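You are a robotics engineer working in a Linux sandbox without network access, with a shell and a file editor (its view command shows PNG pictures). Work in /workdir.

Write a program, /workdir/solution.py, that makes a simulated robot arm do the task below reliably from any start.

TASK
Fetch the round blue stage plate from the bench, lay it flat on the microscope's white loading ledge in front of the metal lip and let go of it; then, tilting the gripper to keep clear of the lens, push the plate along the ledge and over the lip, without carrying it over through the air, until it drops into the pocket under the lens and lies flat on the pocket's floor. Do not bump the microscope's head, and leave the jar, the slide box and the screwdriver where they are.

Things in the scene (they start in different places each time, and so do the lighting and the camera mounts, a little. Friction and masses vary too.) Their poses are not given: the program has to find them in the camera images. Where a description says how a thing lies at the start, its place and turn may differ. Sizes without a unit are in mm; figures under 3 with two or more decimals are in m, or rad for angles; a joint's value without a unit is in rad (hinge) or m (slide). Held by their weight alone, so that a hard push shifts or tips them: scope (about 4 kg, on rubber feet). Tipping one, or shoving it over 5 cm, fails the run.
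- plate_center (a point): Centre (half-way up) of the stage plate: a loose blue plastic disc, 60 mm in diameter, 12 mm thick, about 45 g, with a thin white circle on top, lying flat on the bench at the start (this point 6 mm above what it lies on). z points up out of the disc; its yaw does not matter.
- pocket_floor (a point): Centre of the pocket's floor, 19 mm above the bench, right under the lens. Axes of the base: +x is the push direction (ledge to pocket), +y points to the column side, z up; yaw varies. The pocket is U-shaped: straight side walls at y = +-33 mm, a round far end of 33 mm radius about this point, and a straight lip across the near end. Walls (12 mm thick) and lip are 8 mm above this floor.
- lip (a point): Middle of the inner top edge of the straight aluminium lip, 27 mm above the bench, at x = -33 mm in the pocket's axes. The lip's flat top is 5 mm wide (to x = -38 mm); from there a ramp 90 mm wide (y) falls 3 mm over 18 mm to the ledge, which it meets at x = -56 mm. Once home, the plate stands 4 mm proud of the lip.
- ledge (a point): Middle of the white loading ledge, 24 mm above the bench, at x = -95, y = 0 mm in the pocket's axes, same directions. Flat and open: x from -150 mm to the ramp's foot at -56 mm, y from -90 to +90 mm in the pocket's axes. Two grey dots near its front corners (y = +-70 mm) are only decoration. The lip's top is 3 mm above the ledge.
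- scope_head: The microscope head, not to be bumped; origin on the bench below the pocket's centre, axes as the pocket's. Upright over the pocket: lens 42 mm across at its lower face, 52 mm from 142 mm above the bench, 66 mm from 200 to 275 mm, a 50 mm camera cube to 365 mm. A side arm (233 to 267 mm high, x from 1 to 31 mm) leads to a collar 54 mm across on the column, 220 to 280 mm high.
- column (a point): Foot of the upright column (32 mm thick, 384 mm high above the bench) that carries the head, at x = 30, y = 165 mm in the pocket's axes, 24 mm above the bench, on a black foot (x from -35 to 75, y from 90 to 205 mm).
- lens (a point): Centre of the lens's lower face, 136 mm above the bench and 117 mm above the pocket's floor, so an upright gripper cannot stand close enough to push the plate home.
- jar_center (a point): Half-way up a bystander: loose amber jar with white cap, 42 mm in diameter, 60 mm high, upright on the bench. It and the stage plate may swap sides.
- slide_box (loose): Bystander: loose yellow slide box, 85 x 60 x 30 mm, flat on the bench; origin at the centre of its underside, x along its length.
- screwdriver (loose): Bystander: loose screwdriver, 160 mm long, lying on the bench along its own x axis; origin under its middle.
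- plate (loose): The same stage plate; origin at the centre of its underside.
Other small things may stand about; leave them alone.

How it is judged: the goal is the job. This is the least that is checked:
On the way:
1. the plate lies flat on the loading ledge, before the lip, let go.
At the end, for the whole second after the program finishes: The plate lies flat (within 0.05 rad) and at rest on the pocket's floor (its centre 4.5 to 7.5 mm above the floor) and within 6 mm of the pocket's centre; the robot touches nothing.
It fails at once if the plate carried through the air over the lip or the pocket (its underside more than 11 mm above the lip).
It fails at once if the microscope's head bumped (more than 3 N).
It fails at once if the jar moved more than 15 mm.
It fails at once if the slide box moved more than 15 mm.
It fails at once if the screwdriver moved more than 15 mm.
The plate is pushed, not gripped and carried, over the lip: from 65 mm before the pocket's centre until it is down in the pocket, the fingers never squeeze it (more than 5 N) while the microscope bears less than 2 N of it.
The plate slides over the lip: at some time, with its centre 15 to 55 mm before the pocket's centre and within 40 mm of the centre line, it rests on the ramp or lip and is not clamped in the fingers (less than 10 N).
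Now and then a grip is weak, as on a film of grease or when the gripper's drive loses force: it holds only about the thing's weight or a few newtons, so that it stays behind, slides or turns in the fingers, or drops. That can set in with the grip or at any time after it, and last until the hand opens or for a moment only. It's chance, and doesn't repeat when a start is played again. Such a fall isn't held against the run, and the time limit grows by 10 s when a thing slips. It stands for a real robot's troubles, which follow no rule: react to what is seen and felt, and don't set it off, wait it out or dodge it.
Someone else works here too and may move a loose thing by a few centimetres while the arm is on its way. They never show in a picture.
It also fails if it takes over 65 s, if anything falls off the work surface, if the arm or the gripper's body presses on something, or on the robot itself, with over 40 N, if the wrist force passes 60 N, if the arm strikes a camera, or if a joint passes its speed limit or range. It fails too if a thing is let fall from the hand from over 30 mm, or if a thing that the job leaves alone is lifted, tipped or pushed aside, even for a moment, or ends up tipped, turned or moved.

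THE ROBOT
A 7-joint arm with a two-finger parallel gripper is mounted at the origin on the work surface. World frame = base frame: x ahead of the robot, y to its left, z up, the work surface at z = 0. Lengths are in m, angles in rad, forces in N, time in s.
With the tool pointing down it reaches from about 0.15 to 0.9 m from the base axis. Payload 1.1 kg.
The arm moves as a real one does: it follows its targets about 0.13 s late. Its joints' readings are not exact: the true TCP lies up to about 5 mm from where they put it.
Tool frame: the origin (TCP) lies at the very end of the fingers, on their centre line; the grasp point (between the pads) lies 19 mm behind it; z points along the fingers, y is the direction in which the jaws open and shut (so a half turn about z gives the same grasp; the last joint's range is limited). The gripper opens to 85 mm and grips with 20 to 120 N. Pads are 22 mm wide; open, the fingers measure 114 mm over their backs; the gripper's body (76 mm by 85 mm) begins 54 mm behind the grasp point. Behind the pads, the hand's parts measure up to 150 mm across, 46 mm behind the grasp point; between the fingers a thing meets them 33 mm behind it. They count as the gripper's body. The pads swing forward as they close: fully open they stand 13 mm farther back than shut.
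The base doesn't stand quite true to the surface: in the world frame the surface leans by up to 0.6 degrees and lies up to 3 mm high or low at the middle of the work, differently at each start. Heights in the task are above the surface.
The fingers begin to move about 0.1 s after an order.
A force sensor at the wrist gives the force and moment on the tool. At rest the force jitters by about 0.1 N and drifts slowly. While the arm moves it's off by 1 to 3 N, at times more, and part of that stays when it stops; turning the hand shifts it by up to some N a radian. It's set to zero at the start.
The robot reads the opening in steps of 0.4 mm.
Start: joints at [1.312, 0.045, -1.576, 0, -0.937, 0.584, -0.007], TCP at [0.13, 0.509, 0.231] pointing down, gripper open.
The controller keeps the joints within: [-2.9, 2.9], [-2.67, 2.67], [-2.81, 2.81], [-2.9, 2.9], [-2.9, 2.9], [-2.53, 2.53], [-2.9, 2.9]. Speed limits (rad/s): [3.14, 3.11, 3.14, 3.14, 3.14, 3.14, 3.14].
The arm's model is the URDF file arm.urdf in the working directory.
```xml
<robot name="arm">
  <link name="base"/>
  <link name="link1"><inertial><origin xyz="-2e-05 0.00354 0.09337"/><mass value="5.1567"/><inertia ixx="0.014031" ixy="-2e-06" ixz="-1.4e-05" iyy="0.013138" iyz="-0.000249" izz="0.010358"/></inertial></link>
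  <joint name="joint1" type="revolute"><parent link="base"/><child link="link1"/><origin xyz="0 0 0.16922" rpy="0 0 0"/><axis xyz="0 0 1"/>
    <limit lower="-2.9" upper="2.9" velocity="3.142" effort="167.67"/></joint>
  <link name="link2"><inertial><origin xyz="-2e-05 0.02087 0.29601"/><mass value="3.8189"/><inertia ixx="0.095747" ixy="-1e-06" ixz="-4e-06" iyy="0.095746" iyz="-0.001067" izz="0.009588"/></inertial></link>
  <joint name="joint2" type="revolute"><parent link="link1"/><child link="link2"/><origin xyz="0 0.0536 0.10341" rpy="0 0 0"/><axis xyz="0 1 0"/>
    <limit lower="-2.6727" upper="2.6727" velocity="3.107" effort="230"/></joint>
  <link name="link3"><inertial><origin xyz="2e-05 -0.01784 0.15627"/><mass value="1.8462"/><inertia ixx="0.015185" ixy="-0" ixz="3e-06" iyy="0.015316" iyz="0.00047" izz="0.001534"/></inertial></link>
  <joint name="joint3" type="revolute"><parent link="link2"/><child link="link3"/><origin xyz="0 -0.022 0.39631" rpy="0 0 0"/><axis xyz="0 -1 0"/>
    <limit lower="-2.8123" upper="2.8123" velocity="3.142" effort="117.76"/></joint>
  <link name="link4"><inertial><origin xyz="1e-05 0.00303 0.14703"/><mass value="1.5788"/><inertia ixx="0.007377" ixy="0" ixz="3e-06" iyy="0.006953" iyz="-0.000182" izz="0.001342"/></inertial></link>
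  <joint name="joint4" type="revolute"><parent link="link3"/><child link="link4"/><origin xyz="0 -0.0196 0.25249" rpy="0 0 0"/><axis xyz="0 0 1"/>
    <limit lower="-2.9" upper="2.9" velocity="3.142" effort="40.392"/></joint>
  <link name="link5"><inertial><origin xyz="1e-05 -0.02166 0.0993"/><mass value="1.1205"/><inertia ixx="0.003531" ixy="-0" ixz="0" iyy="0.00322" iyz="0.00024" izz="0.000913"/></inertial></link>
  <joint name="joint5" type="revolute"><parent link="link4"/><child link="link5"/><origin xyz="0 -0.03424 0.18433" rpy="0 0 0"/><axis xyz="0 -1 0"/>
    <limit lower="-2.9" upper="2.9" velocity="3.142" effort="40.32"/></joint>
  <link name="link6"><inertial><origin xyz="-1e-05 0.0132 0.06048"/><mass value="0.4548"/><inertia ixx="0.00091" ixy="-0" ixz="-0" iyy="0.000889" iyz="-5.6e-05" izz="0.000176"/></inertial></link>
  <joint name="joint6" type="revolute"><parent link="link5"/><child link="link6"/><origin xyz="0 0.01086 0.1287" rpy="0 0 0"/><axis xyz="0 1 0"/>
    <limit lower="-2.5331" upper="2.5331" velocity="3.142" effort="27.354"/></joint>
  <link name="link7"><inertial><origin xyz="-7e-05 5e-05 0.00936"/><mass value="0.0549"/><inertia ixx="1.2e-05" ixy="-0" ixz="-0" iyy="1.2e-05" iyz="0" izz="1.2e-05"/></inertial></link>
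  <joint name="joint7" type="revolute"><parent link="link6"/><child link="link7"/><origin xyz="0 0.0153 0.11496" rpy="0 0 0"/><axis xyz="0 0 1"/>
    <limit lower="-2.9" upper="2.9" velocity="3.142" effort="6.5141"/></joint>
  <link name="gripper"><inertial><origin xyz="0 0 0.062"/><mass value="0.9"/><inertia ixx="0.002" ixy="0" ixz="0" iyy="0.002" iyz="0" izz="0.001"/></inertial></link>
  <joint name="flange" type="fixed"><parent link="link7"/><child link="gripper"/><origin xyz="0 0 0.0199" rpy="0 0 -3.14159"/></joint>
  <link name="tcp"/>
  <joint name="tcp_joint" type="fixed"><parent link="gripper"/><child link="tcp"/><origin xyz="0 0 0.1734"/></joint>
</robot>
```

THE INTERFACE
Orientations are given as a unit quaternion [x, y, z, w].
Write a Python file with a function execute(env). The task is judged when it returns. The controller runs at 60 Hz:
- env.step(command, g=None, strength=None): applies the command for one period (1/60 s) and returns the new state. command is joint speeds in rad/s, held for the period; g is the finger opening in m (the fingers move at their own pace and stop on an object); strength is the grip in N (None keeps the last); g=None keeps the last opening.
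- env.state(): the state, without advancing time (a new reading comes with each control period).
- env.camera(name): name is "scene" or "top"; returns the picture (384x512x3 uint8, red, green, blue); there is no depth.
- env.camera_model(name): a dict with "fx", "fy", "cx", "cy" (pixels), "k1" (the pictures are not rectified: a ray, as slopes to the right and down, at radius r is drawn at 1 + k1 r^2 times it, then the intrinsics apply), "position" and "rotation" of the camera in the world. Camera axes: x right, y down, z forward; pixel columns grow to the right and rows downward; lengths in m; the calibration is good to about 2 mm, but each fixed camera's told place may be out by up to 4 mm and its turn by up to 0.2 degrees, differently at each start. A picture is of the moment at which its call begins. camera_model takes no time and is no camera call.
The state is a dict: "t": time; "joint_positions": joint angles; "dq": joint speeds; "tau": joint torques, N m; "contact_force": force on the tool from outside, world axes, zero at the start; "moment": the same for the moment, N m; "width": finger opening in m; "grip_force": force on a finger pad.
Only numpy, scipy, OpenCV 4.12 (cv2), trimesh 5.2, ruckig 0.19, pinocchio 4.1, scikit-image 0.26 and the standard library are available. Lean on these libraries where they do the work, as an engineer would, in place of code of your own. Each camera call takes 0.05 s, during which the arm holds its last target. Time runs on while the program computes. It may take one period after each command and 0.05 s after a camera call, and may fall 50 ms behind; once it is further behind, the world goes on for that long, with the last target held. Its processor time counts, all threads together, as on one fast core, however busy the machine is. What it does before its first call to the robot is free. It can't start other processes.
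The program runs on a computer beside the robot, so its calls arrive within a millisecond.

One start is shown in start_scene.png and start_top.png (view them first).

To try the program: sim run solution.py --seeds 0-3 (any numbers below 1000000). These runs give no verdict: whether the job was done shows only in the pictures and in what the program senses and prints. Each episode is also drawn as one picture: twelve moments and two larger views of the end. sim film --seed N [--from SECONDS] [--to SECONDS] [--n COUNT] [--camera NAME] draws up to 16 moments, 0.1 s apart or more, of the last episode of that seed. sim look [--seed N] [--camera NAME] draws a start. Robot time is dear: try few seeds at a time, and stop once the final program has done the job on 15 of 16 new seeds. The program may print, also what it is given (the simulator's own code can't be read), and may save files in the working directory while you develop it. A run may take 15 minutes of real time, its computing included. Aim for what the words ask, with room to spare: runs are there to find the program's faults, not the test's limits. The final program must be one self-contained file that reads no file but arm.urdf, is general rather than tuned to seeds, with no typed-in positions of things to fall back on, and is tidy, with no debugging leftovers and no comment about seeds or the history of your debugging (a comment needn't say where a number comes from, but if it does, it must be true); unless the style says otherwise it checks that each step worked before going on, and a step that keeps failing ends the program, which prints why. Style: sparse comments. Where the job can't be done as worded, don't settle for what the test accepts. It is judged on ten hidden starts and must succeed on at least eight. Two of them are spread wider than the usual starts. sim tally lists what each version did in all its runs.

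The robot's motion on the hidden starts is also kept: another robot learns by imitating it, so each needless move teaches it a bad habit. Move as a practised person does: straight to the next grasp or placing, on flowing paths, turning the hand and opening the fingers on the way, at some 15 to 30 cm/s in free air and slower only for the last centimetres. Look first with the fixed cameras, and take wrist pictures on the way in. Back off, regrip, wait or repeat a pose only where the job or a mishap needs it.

View /workdir/start_scene.png

View /workdir/start_top.png

```bash
cd /workdir; ls -la; sim --help; sim run --help; sim look --help; nproc; cat arm.urdf | head -5
```

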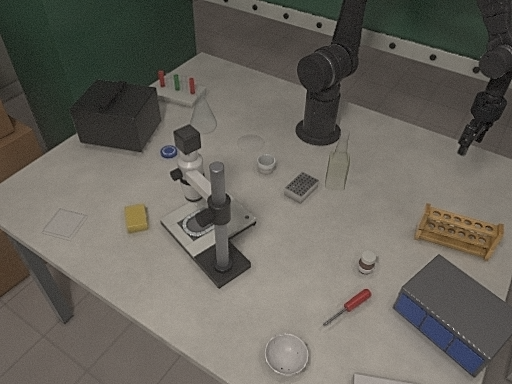

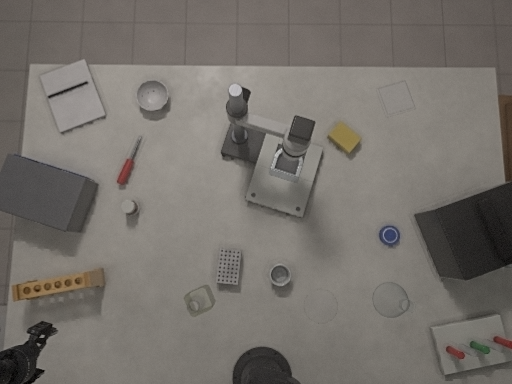

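```text
total 540
drwxr-xr-x  3 agent agent   4096 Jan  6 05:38 .
drwxr-xr-x 23 root  root    4096 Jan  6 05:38 ..
-rw-r--r--  1 agent agent   3468 Jan  1  1970 arm.urdf
drwxr-xr-x  2 agent agent   4096 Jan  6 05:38 pics
-rw-r--r--  1 agent agent 297409 Jan  1  1970 start_scene.png
-rw-r--r--  1 agent agent 234972 Jan  1  1970 start_top.png
usage: sim [-h] {run,look,film,tally} ...

positional arguments:
  {run,look,film,tally}

options:
  -h, --help            show this help message and exit
usage: sim run [-h] [--seeds SEEDS] [--film] program

positional arguments:
  program

options:
  -h, --help     show this help message and exit
  --seeds SEEDS
  --film
usage: sim look [-h] [--seed SEED] [--camera CAMERA]

options:
  -h, --help       show this help message and exit
  --seed SEED
  --camera CAMERA
4
<robot name="arm">
  <link name="base"/>
  <link name="link1"><inertial><origin xyz="-2e-05 0.00354 0.09337"/><mass value="5.1567"/><inertia ixx="0.014031" ixy="-2e-06" ixz="-1.4e-05" iyy="0.013138" iyz="-0.000249" izz="0.010358"/></inertial></link>
  <joint name="joint1" type="revolute"><parent link="base"/><child link="link1"/><origin xyz="0 0 0.16922" rpy="0 0 0"/><axis xyz="0 0 1"/>
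    <limit lower="-2.9" upper="2.9" velocity="3.142" effort="167.67"/></joint>
```

```bash
cd /workdir; mkdir -p data; cat > grab.py <<'E'
import numpy as np, pickle, os, glob
def execute(env):
    d={'state':env.state()}
    for c in ('scene','top'):
        d[c]=[env.camera(c) for _ in range(4)]
        d[c+'_m']=env.camera_model(c)
    n=len(glob.glob('/workdir/data/g*.pkl'))
    print(n,d['state'],d['scene_m'],d['top_m'])
    pickle.dump(d,open('/workdir/data/g%02d.pkl'%n,'wb'))
E
time sim run grab.py --seeds 0-1; ls data pics; time sim look --seed 2; sim tally
```

```text
seed 0: ran (1.7 s)
  peaks (forces smoothed over 0.04 s; joint_speed as a share of its limit): {'wrist_N': 0.04, 'joint_speed': 0.0}
  printed:
    0 {'t': 0.0, 'joint_positions': array([ 1.31248139e+00,  4.51982567e-02, -1.57650371e+00,  8.39558322e-05,
           -9.36930529e-01,  5.84345189e-01, -7.46335504e-03]), 'dq': array([-1.57927173e-03, -5.95827088e-04, -1.31780426e-03, -2.52935020e-05,
            1.23450756e-03,  2.47209025e-03,  1.47267301e-05]), 'tau': array([-3.22985017e-02, -2.32191013e+01,  2.13322576e+01, -6.88550087e-01,
            1.47669918e+00,  2.95765674e-02,  7.01642875e-03]), 'contact_force': array([0., 0., 0.]), 'moment': array([-0.00215695, -0.0013952 , -0.0032444 ]), 'grip_force': 0.0, 'width': 0.08533} {'fx': 439.41454569883007, 'fy': 439.41454569883007, 'cx': 250.6478675486593, 'cy': 191.80883651786385, 'k1': -0.03267414988433417, 'position': array([1.23500773, 0.50377826, 1.05163546]), 'rotation': array([ 0.44041978,  0.82315125, -0.31316696, -0.17429542])} {'fx': 404.7920286009811, 'fy': 404.7920286009811, 'cx': 251.30764428104388, 'cy': 191.19959278949784, 'k1': 0.004136768006675231, 'position': array([0.34621141, 0.01966143, 1.23349299]), 'rotation': array([-0.70270562,  0.70705866, -0.05490098,  0.05708547])}
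seed 1: ran (1.7 s)
  peaks (forces smoothed over 0.04 s; joint_speed as a share of its limit): {'wrist_N': 0.02, 'joint_speed': 0.0}
  printed:
    1 {'t': 0.0, 'joint_positions': array([ 1.31250837e+00,  4.52151588e-02, -1.57653616e+00,  6.38400488e-05,
           -9.36926152e-01,  5.84409294e-01, -7.50968342e-03]), 'dq': array([-0.00109599,  0.00010961,  0.00156688,  0.00104065,  0.00178326,
            0.0018607 ,  0.00095514]), 'tau': array([-1.99700969e-01, -2.29831044e+01,  2.13762100e+01, -7.06792268e-01,
            1.51852449e+00,  1.66313545e-02,  6.90593760e-03]), 'contact_force': array([0., 0., 0.]), 'moment': array([ 0.0032016 , -0.00732512,  0.00216721]), 'grip_force': 0.0, 'width': 0.08533} {'fx': 439.41454569883007, 'fy': 439.41454569883007, 'cx': 250.6478675486593, 'cy': 191.80883651786385, 'k1': -0.03267414988433417, 'position': array([1.24508322, 0.48817747, 1.00364715]), 'rotation': array([ 0.4520783 ,  0.81312088, -0.31790513, -0.18274565])} {'fx': 404.7920286009811, 'fy': 404.7920286009811, 'cx': 251.30764428104388, 'cy': 191.19959278949784, 'k1': 0.004136768006675231, 'position': array([0.34135565, 0.03703236, 1.25489159]), 'rotation': array([-0.69772976,  0.71194753, -0.05598032,  0.05630365])}
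2 run
data:
g00.pkl
g01.pkl

pics:
picture: /workdir/pics/look_1.png
version 1, grab.py: 2 runs, on seeds 0-1; peak wrist force 0 N, highest fall 0 mm, largest shift of a thing to be left alone 0 mm
The program as it stands hasn't run.

real	0m4.361s
user	0m0.023s
sys	0m0.011s

real	0m2.152s
user	0m0.026s
sys	0m0.011s
```

```bash
cd /workdir; for s in 3 4 5 6 7 8 9 10 11 12 13; do sim look --seed $s --camera top; done;  python -c "
import cv2,glob
for f in sorted(glob.glob('pics/*')): print(f,cv2.imread(f).shape)"
```

View /workdir/pics/look_1.png

```text
picture: /workdir/pics/look_2.png
picture: /workdir/pics/look_3.png
picture: /workdir/pics/look_4.png
picture: /workdir/pics/look_5.png
picture: /workdir/pics/look_6.png
picture: /workdir/pics/look_7.png
picture: /workdir/pics/look_8.png
picture: /workdir/pics/look_9.png
picture: /workdir/pics/look_10.png
picture: /workdir/pics/look_11.png
picture: /workdir/pics/look_12.png
pics/look_1.png (384, 512, 3)
pics/look_10.png (384, 512, 3)
pics/look_11.png (384, 512, 3)
pics/look_12.png (384, 512, 3)
pics/look_2.png (384, 512, 3)
pics/look_3.png (384, 512, 3)
pics/look_4.png (384, 512, 3)
pics/look_5.png (384, 512, 3)
pics/look_6.png (384, 512, 3)
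pics/look_7.png (384, 512, 3)
pics/look_8.png (384, 512, 3)
pics/look_9.png (384, 512, 3)
```

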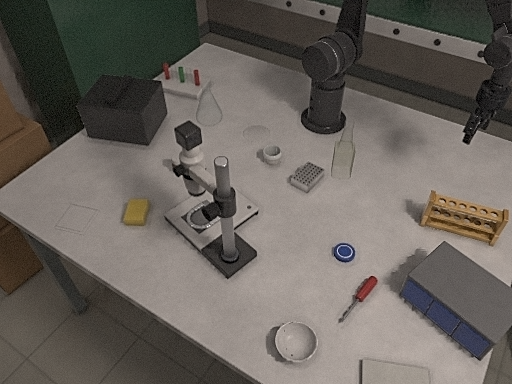

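```bash
cd /workdir; python -c "
import cv2,numpy as np,pickle
im=[cv2.imread('pics/look_%d.png'%i) for i in range(2,13)]+[pickle.load(open('data/g01.pkl','rb'))['top'][0][...,::-1]]
cv2.imwrite('m.png',np.vstack([np.hstack(im[i:i+3]) for i in range(0,12,3)]))
o=[]
for n in (0,1):
  d=pickle.load(open('data/g%02d.pkl'%n,'rb'))
  a=np.mean(d['top'],0)[70:240,190:360,::-1]; b=np.mean(d['scene'],0)[120:290,130:300,::-1]
  print(np.std(np.array(d['top'],float),0).mean())
  o.append(np.hstack([cv2.resize(x,None,fx=5,fy=5,interpolation=cv2.INTER_CUBIC) for x in (a,b)]))
cv2.imwrite('z.png',np.vstack(o).clip(0,255).astype('uint8'))
"
```

View /workdir/m.png

View /workdir/z.png

```text
1.138783619764876
1.1920342651619507
```

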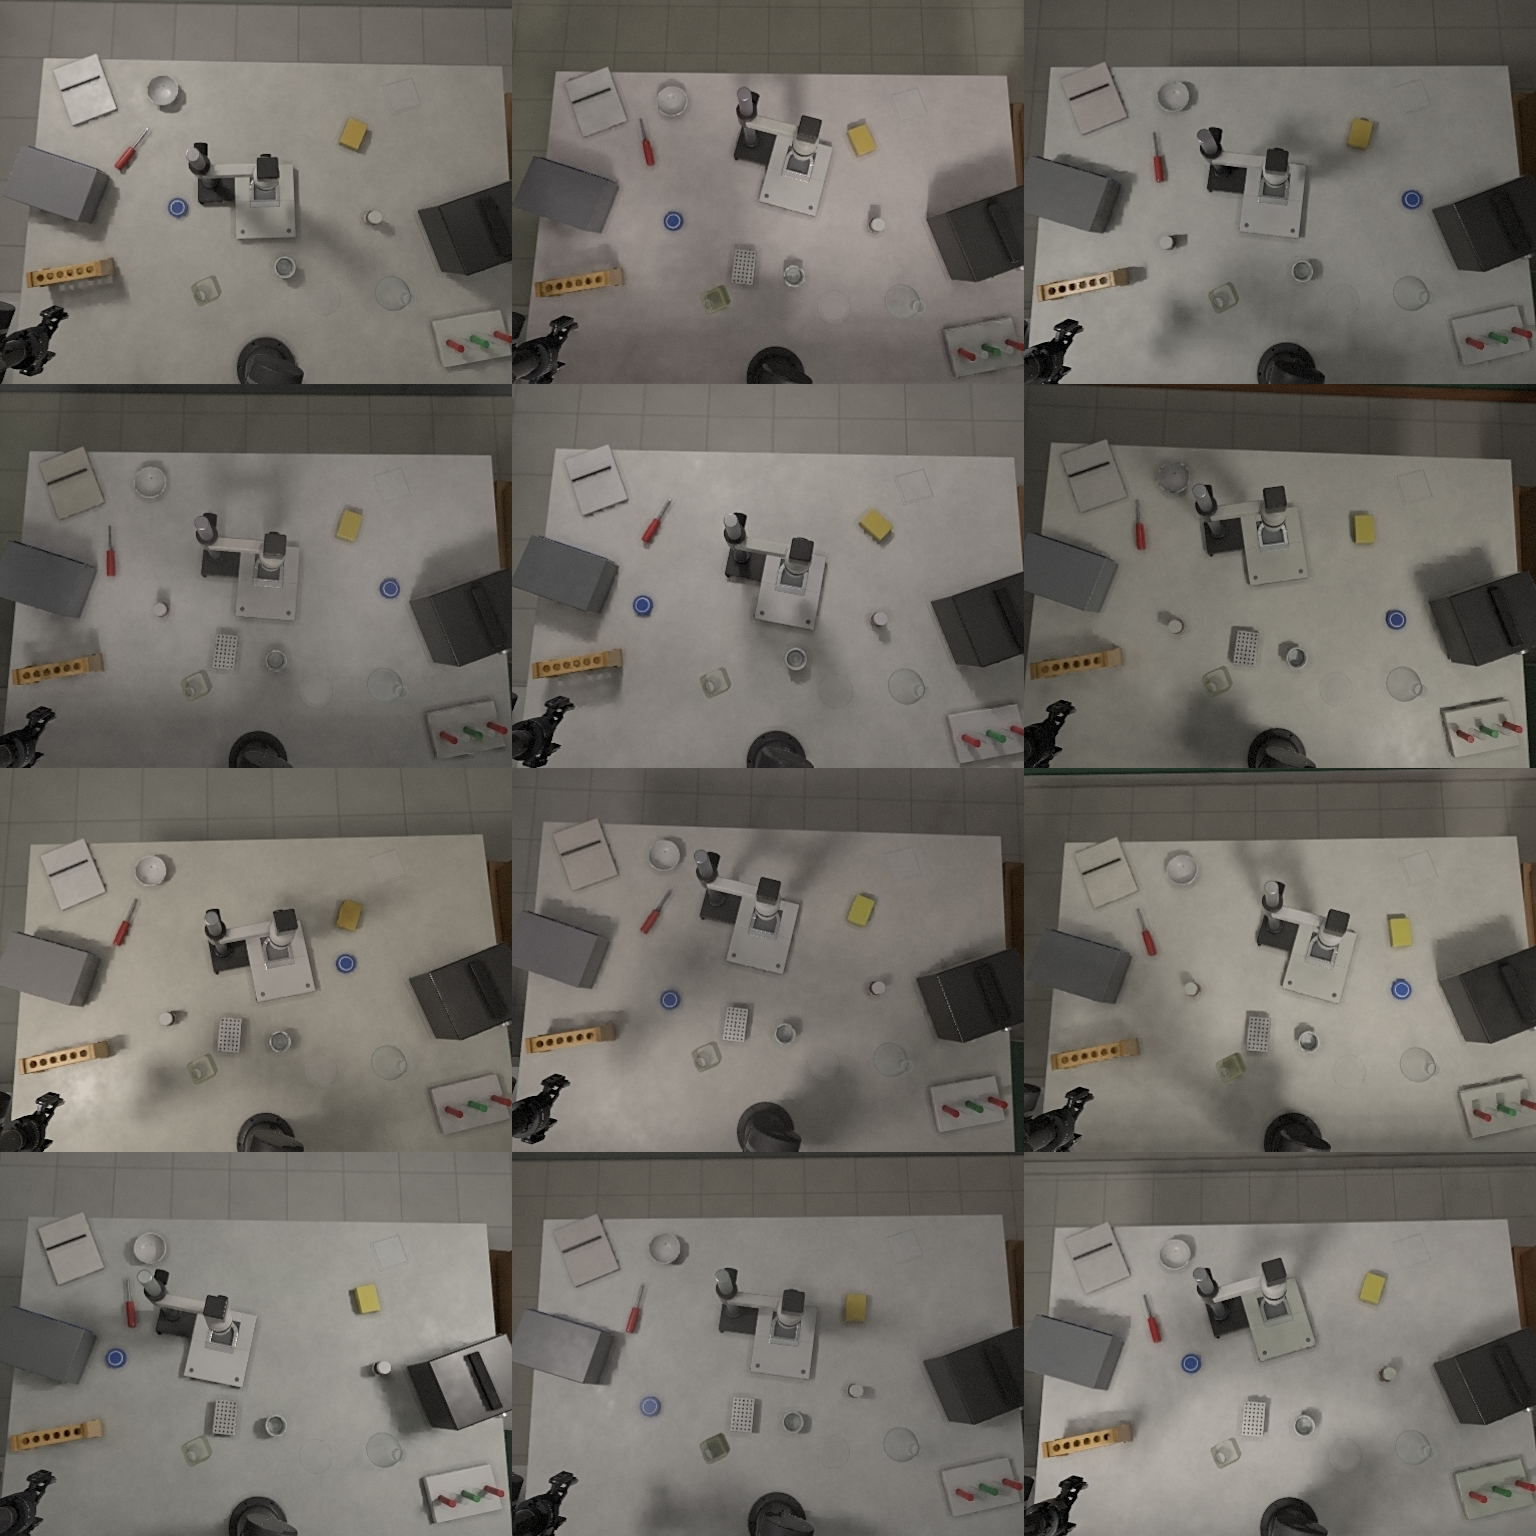

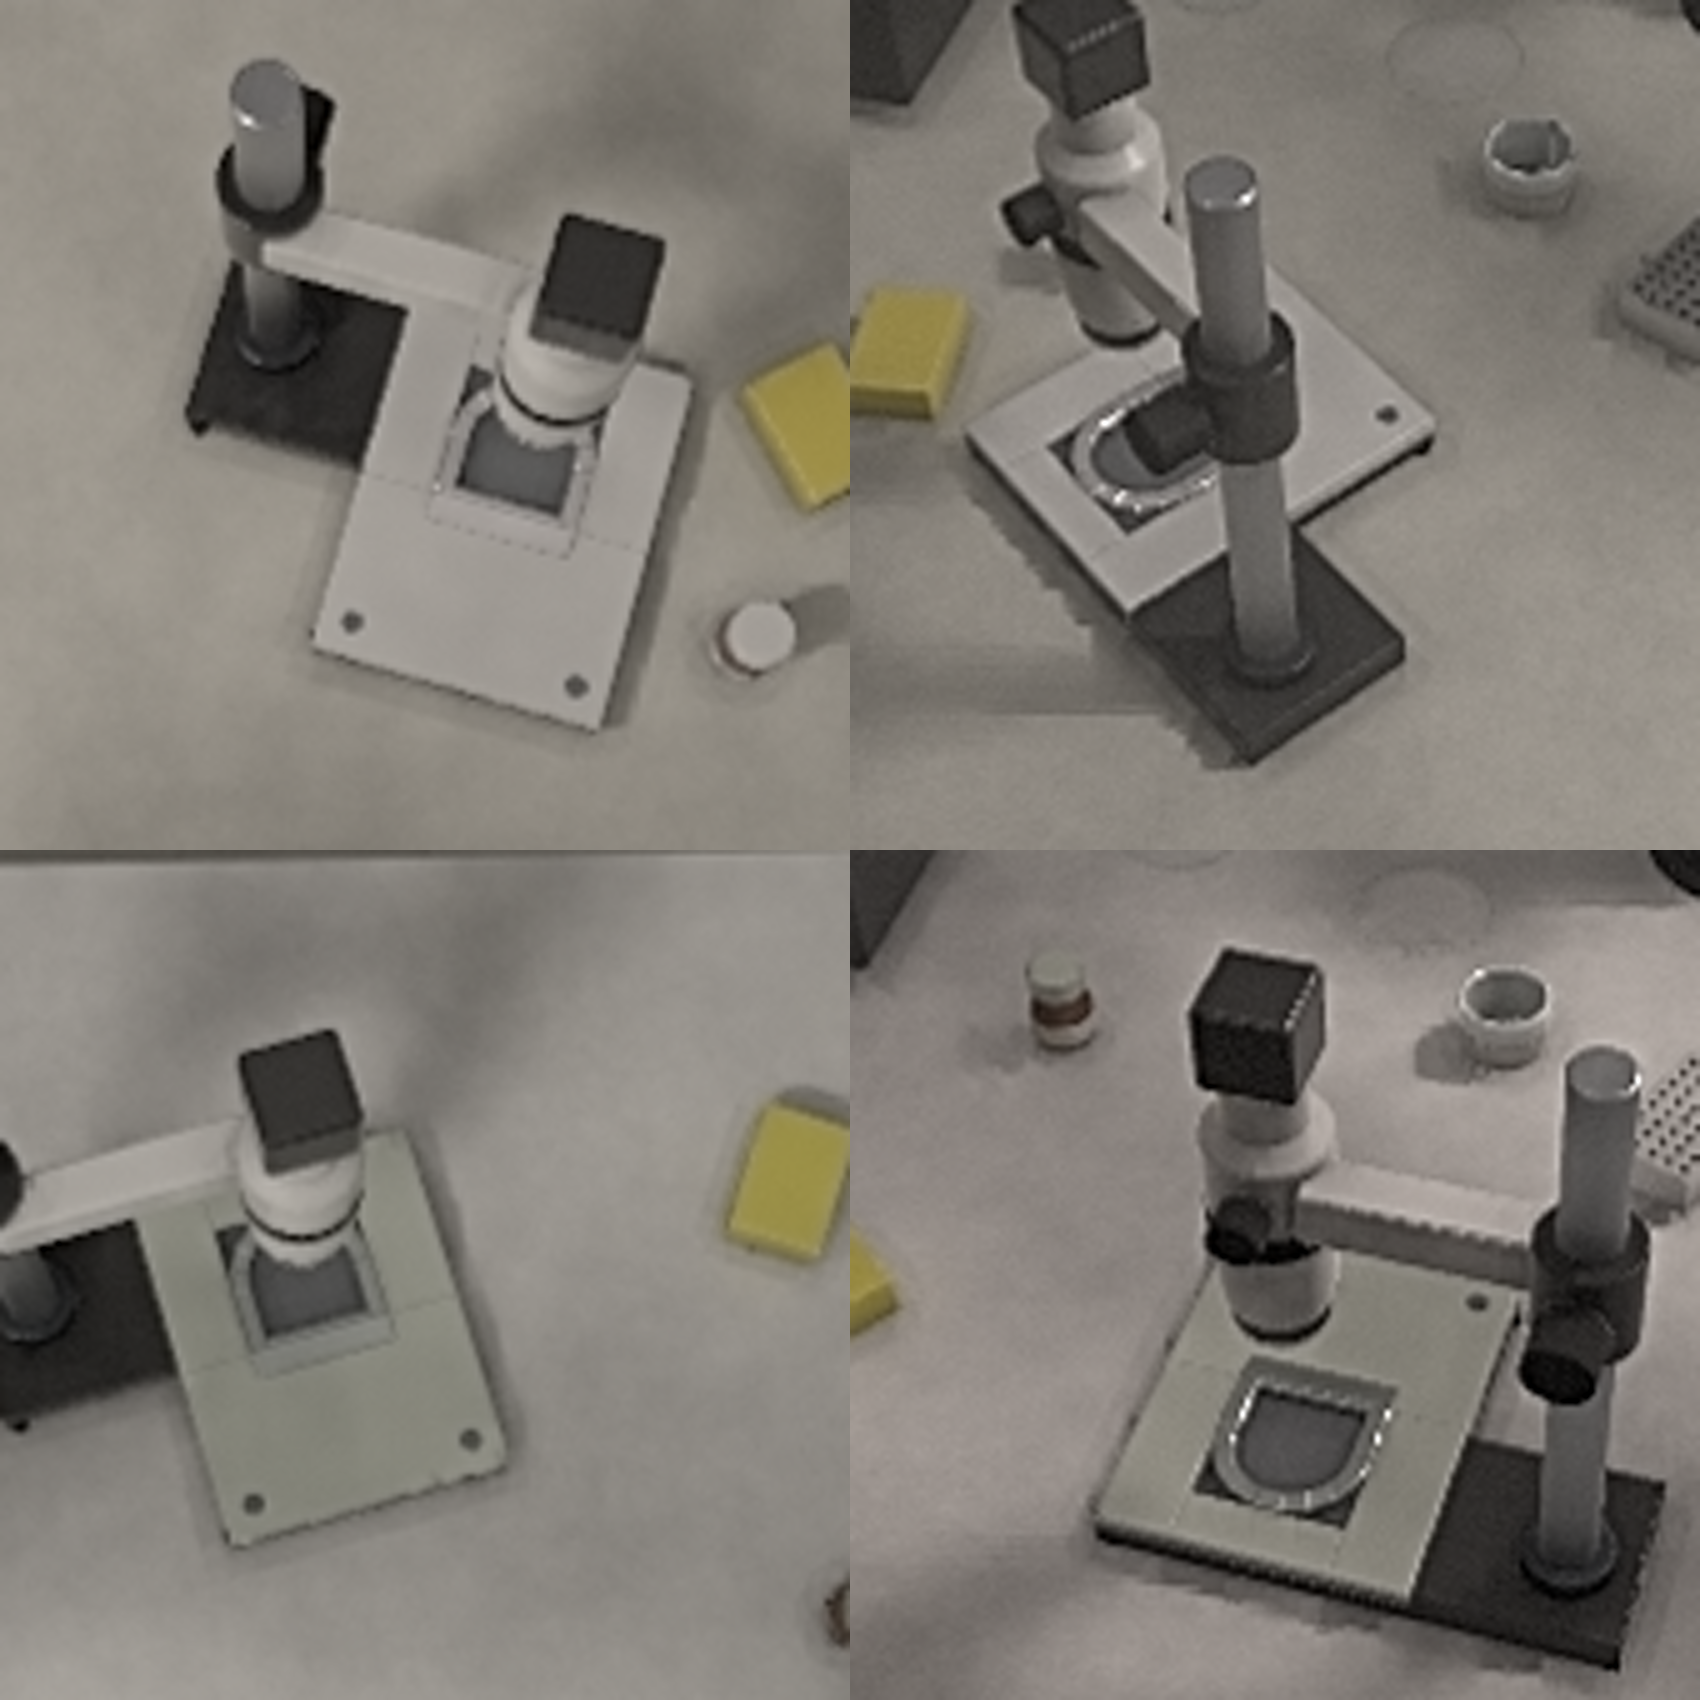

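```bash
cd /workdir; sed -i 's/print(n,.*/print(n)/; s/range(4)/range(2)/' grab.py; sim run grab.py --seeds 2-9 | grep -c ran
cat > cam.py <<'E'
import numpy as np, cv2, pickle
from scipy.spatial.transform import Rotation
class Cam:
    def __init__(s,m):
        s.f=np.array([m['fx'],m['fy']]); s.c=np.array([m['cx'],m['cy']]); s.k=m['k1']
        s.p=np.array(m['position']); s.R=Rotation.from_quat(m['rotation']).as_matrix()
    def project(s,P):
        v=(P-s.p)@s.R; u=v[...,:2]/v[...,2:]
        return u*(1+s.k*(u*u).sum(-1,keepdims=True))*s.f+s.c
    def ray(s,px):
        d=(np.asarray(px,float)-s.c)/s.f; u=d
        for _ in range(4): u=d/(1+s.k*(u*u).sum(-1,keepdims=True))
        return np.concatenate([u,np.ones_like(u[...,:1])],-1)@s.R.T
    def on(s,px,z):
        r=s.ray(px); return s.p+r*(z-s.p[2])/r[...,2:]
def load(n): return pickle.load(open('/workdir/data/g%02d.pkl'%n,'rb'))
E
python -c "
from cam import *
o=[]
for n in range(10):
  d=load(n); c=Cam(d['top_m']); im=np.mean(d['top'],0).astype('f')
  X,Y=np.meshgrid(np.arange(.8,.2,-.002),np.arange(.6,-.6,-.002),indexing='ij')
  uv=c.project(np.dstack([X,Y,X*0+.024])).astype('f')
  o.append(cv2.remap(im,uv,None,cv2.INTER_CUBIC)[...,::-1])
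cv2.imwrite('m.png',np.vstack([np.hstack(o[i:i+2]) for i in range(0,10,2)]))
d=load(0)
cv2.imwrite('z.png',np.vstack([cv2.resize(np.mean(d[k],0)[...,::-1],None,fx=3,fy=3,interpolation=cv2.INTER_CUBIC) for k in ('top','scene')]))
"
```

View /workdir/m.png

View /workdir/z.png

```text
8
[ WARN:0@0.342] global loadsave.cpp:1063 imwrite_ Unsupported depth image for selected encoder is fallbacked to CV_8U.
```

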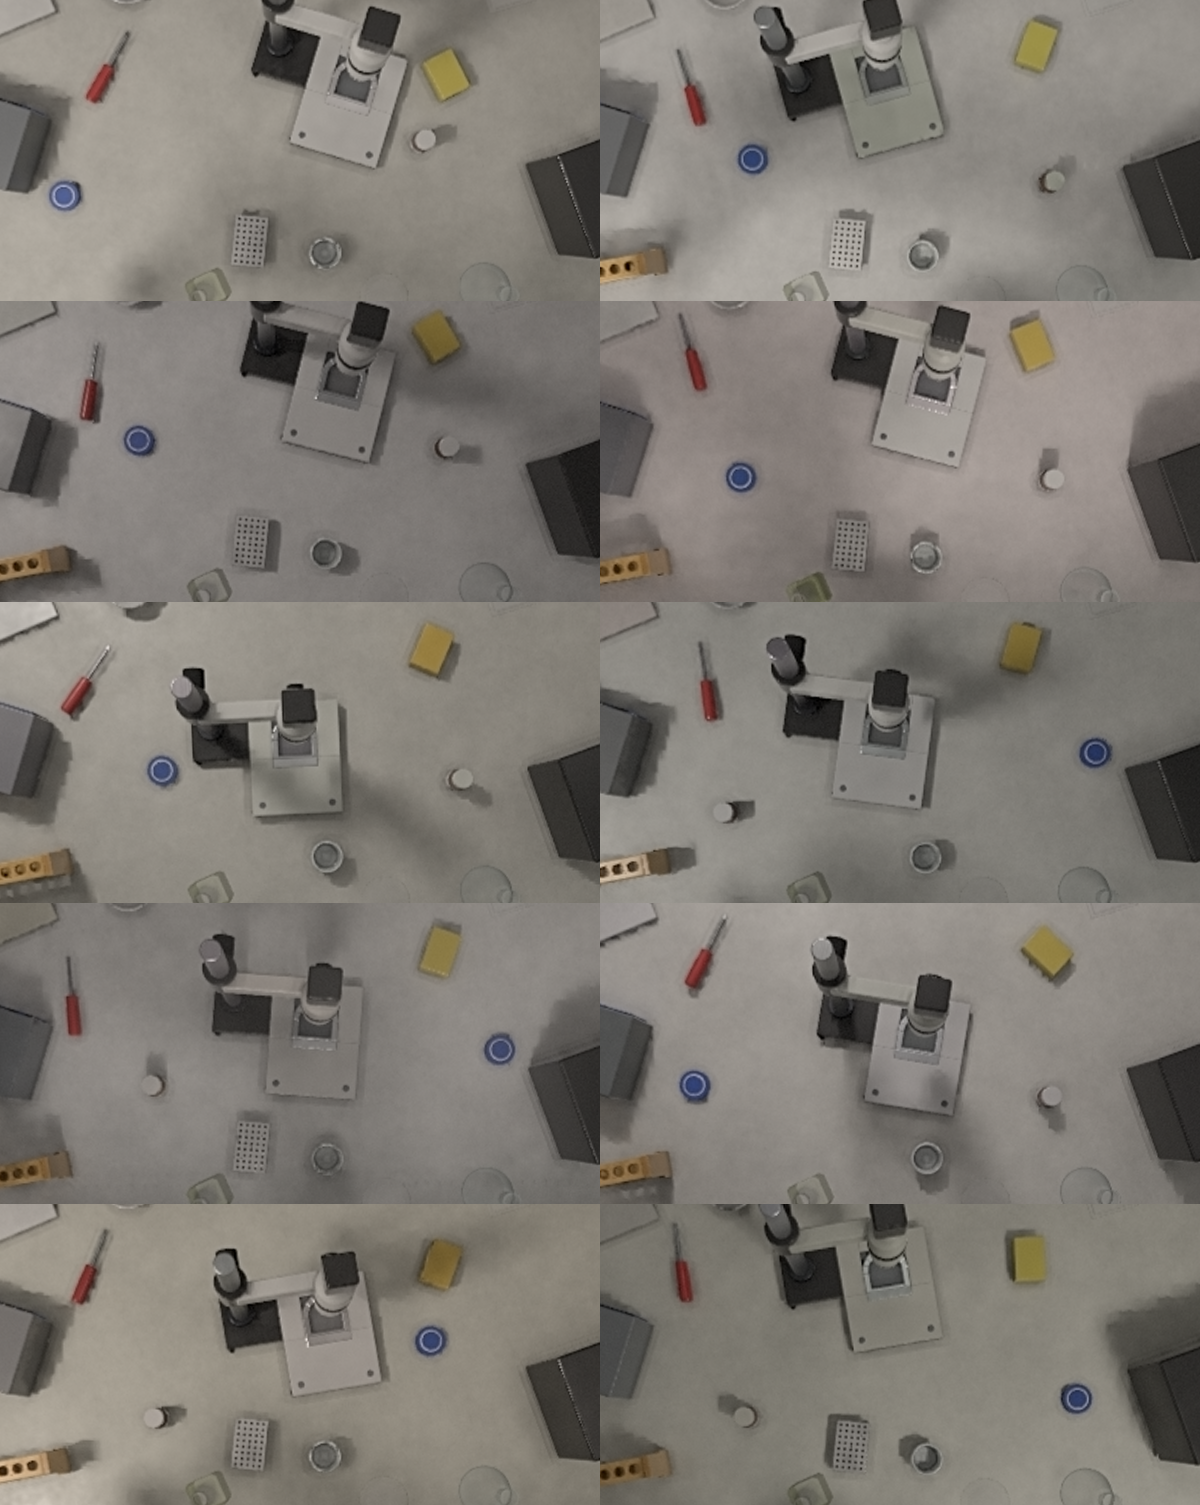

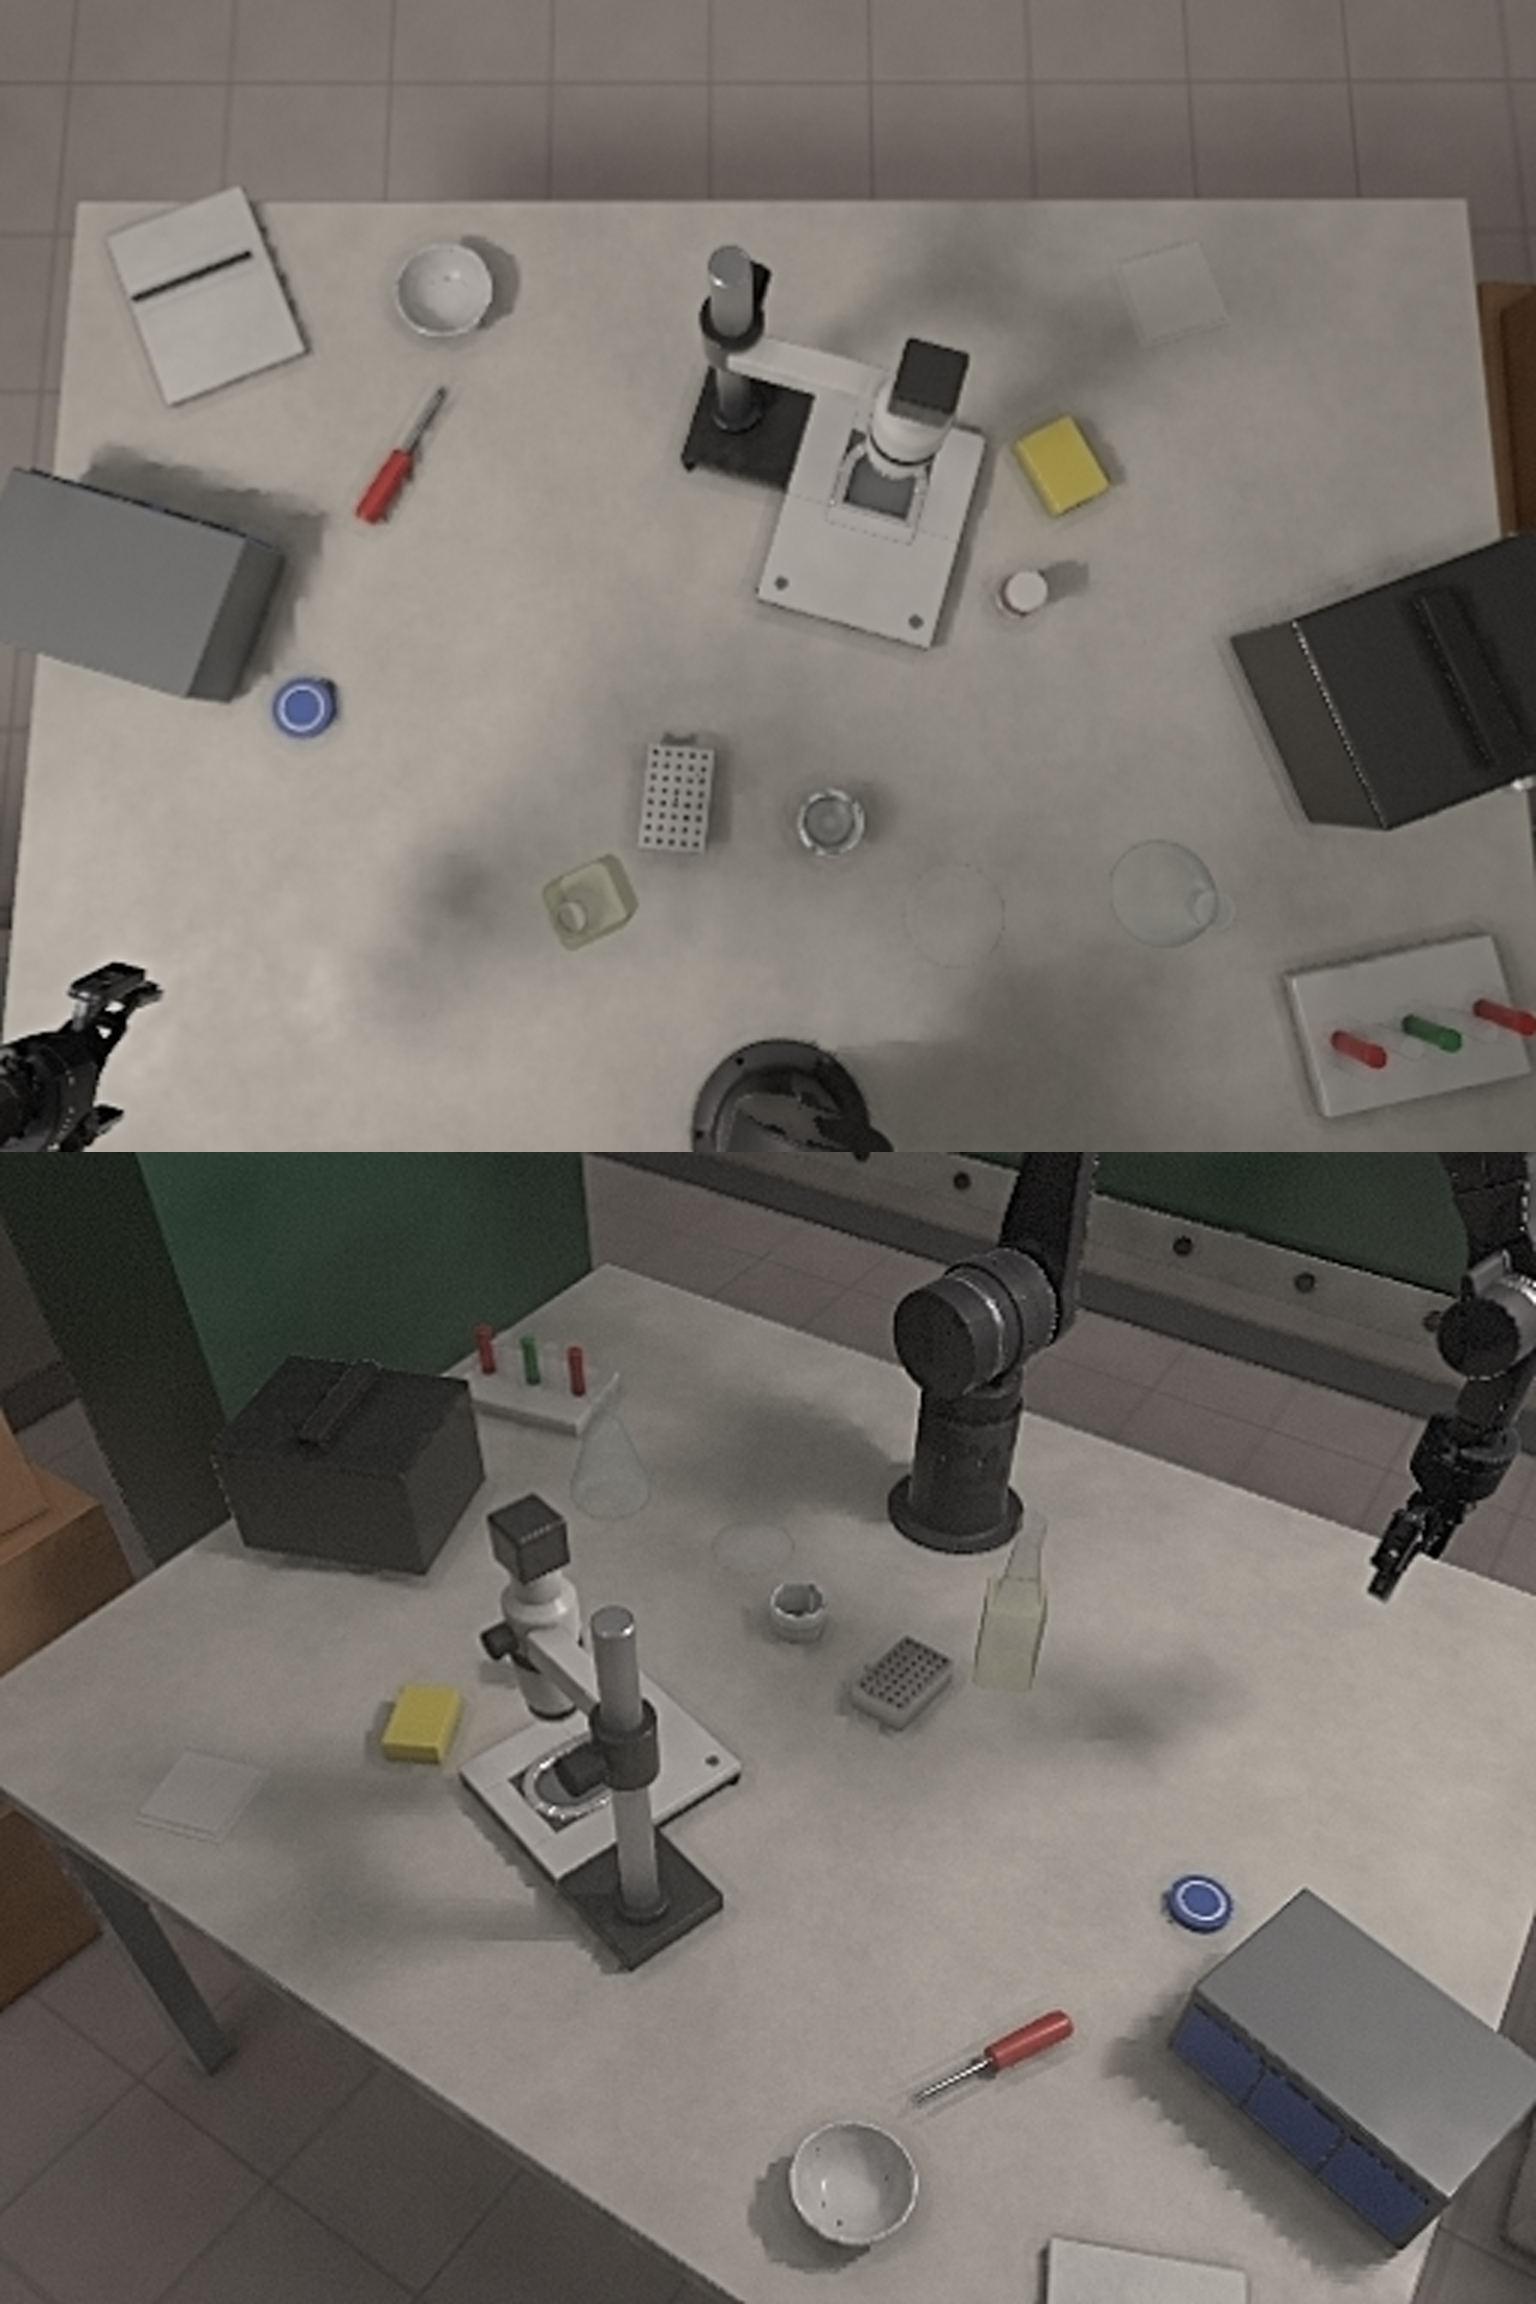

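```bash
cd /workdir; cat > t1.py <<'E'
from cam import *
d=load(0); a=Cam(d['top_m']); b=Cam(d['scene_m'])
def tri(p,q):
    p=(np.array(p)+.5)/3-.5; q=(np.array(q)-[0,1152]+.5)/3-.5
    r,s=a.ray(p),b.ray(q); t=np.linalg.lstsq(np.c_[r,-s],b.p-a.p,rcond=None)[0]
    A,B=a.p+r*t[0],b.p+s*t[1]; return ((A+B)/2).round(3),np.linalg.norm(A-B).round(4)
for n,p,q in [('bottle',(571,914),(1033,1520)),('flask',(1215,910),(603,1378)),('mug',(831,821),(798,1600)),('rack',(677,797),(902,1672)),('cab',(247,538),(1197,1988)),('cab2',(187,697),(1304,1890)),('tool',(1297,622),(403,1476)),('plate',(303,708),(1199,1901)),('col',(731,267),(614,1620))]: print(n,*tri(p,q))
# dots
from scipy.ndimage import gaussian_filter as G, maximum_filter
o=[]
for n in range(10):
    d=load(n); c=Cam(d['top_m']); im=np.mean(d['top'],0).astype('f'); g=np.log(im.mean(2)+5)
    r=G(g,3)-G(g,1.2); ys,xs=np.nonzero((r==maximum_filter(r,5))&(r>.07))
    P=c.on(np.c_[xs,ys],.024); best=None
    for i in range(len(P)):
      for j in range(len(P)):
        v=P[i]-P[j]
        if abs(np.linalg.norm(v)-.14)<.006 and v[1]>.12:
            ey=v/np.linalg.norm(v); R=np.array([[ey[1],-ey[0],0],ey,[0,0,1]]); O=(P[i]+P[j])/2+R[0]*.132; O[2]=0
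            f=lambda pts: np.mean([g[int(np.clip(u[1],0,383)),int(np.clip(u[0],0,511))] for u in c.project(O+np.array(pts)@R)])
            s=f([(-.1,y,.024) for y in(-.05,0,.05)])*2-f([(-.02,y,.024) for y in(.1,.12,.19)])-f([(0,0,.365)])
            if best is None or s>best[0]: best=(s,i,j)
    pts=[]
    for k in best[1:]:
        w=im.mean(2)[ys[k]-4:ys[k]+5,xs[k]-4:xs[k]+5]; w=np.maximum(np.median(w)*.95-w,0); yy,xx=np.mgrid[-4:5,-4:5]; w=w*(xx**2+yy**2<14)
        pts.append(c.on([xs[k]+(w*xx).sum()/w.sum(),ys[k]+(w*yy).sum()/w.sum()],.024))
    v=pts[0]-pts[1]; ey=v/np.linalg.norm(v); R=np.array([[ey[1],-ey[0],0],ey,[0,0,1]]); O=(pts[0]+pts[1])/2+R[0]*.132; O[2]=0
    print(n,best[0],np.linalg.norm(v),O,np.arctan2(R[0,1],R[0,0]))
    X,Y=np.meshgrid(np.arange(.1,-.17,-.00025),np.arange(.22,-.11,-.00025),indexing='ij')
    o.append(cv2.remap(im,c.project(O+np.dstack([X,Y,X*0+.024])@R).astype('f'),None,cv2.INTER_CUBIC))
m=np.mean(o,0); cv2.imwrite('m.png',(m[...,::-1]*1.4).clip(0,255).astype('uint8'))
np.set_printoptions(linewidth=200)
g=m.mean(2); xs=X[:,0]*1e3; ys=Y[0]*1e3
print([(round(xs[i]),int(g[i,abs(ys)<20].mean())) for i in range(0,len(xs),4) if -60<xs[i]<-20 or xs[i]<-140])
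print([(round(ys[i]),int(g[abs(xs+20)<6,i].mean())) for i in range(0,len(ys),4) if 25<abs(ys[i])<50 or 82<abs(ys[i])<98])
print([(round(xs[i]),int(g[i,abs(ys-130)<20].mean())) for i in range(0,len(xs),4) if -45<xs[i]<-25])
E
python t1.py
```

View /workdir/m.png

```text
bottle [0.23  0.176 0.229] 0.0093
flask [ 0.229 -0.357  0.194] 0.0
mug [ 0.296 -0.046  0.059] 0.0043
rack [0.319 0.1   0.048] 0.0036
cab [0.562 0.503 0.113] 0.0077
cab2 [0.414 0.548 0.112] 0.0038
tool [ 0.47  -0.452  0.166] 0.0066
plate [0.408 0.473 0.027] 0.0039
col [0.706 0.04  0.395] 0.0045
0 2.2791398 0.1401796202966381 [ 0.63746834 -0.10822426  0.        ] -0.2900603649208206
1 3.0972185 0.14180969783119615 [0.19544993 0.75007836 0.        ] 0.47026184382319536
2 2.491938 0.14020034683969154 [ 0.64855592 -0.08670429  0.        ] -0.24535167532520755
3 2.1928573 0.14053868073384268 [ 0.64016985 -0.06722142  0.        ] -0.2542625620393059
4 2.3917623 0.1398674545036914 [0.50388937 0.01262882 0.        ] 0.06151249731940635
5 2.2898998 0.13980738116163727 [0.54990997 0.02800719 0.        ] -0.13249048662270554
6 1.5093222 0.14048875802214408 [ 0.56726845 -0.03067728  0.        ] -0.07443432839218399
numpy/_core/fromnumeric.py:3860: RuntimeWarning: Mean of empty slice.
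  return _methods._mean(a, axis=axis, dtype=dtype,
numpy/_core/_methods.py:144: RuntimeWarning: invalid value encountered in divide
  ret = ret.dtype.type(ret / rcount)
Traceback (most recent call last):
  File "/workdir/t1.py", line 25, in <module>
    w=im.mean(2)[ys[k]-4:ys[k]+5,xs[k]-4:xs[k]+5]; w=np.maximum(np.median(w)*.95-w,0); yy,xx=np.mgrid[-4:5,-4:5]; w=w*(xx**2+yy**2<14)
                                                                                                                    ~^^~~~~~~~~~~~~~~~
ValueError: operands could not be broadcast together with shapes (9,0) (9,9)
```

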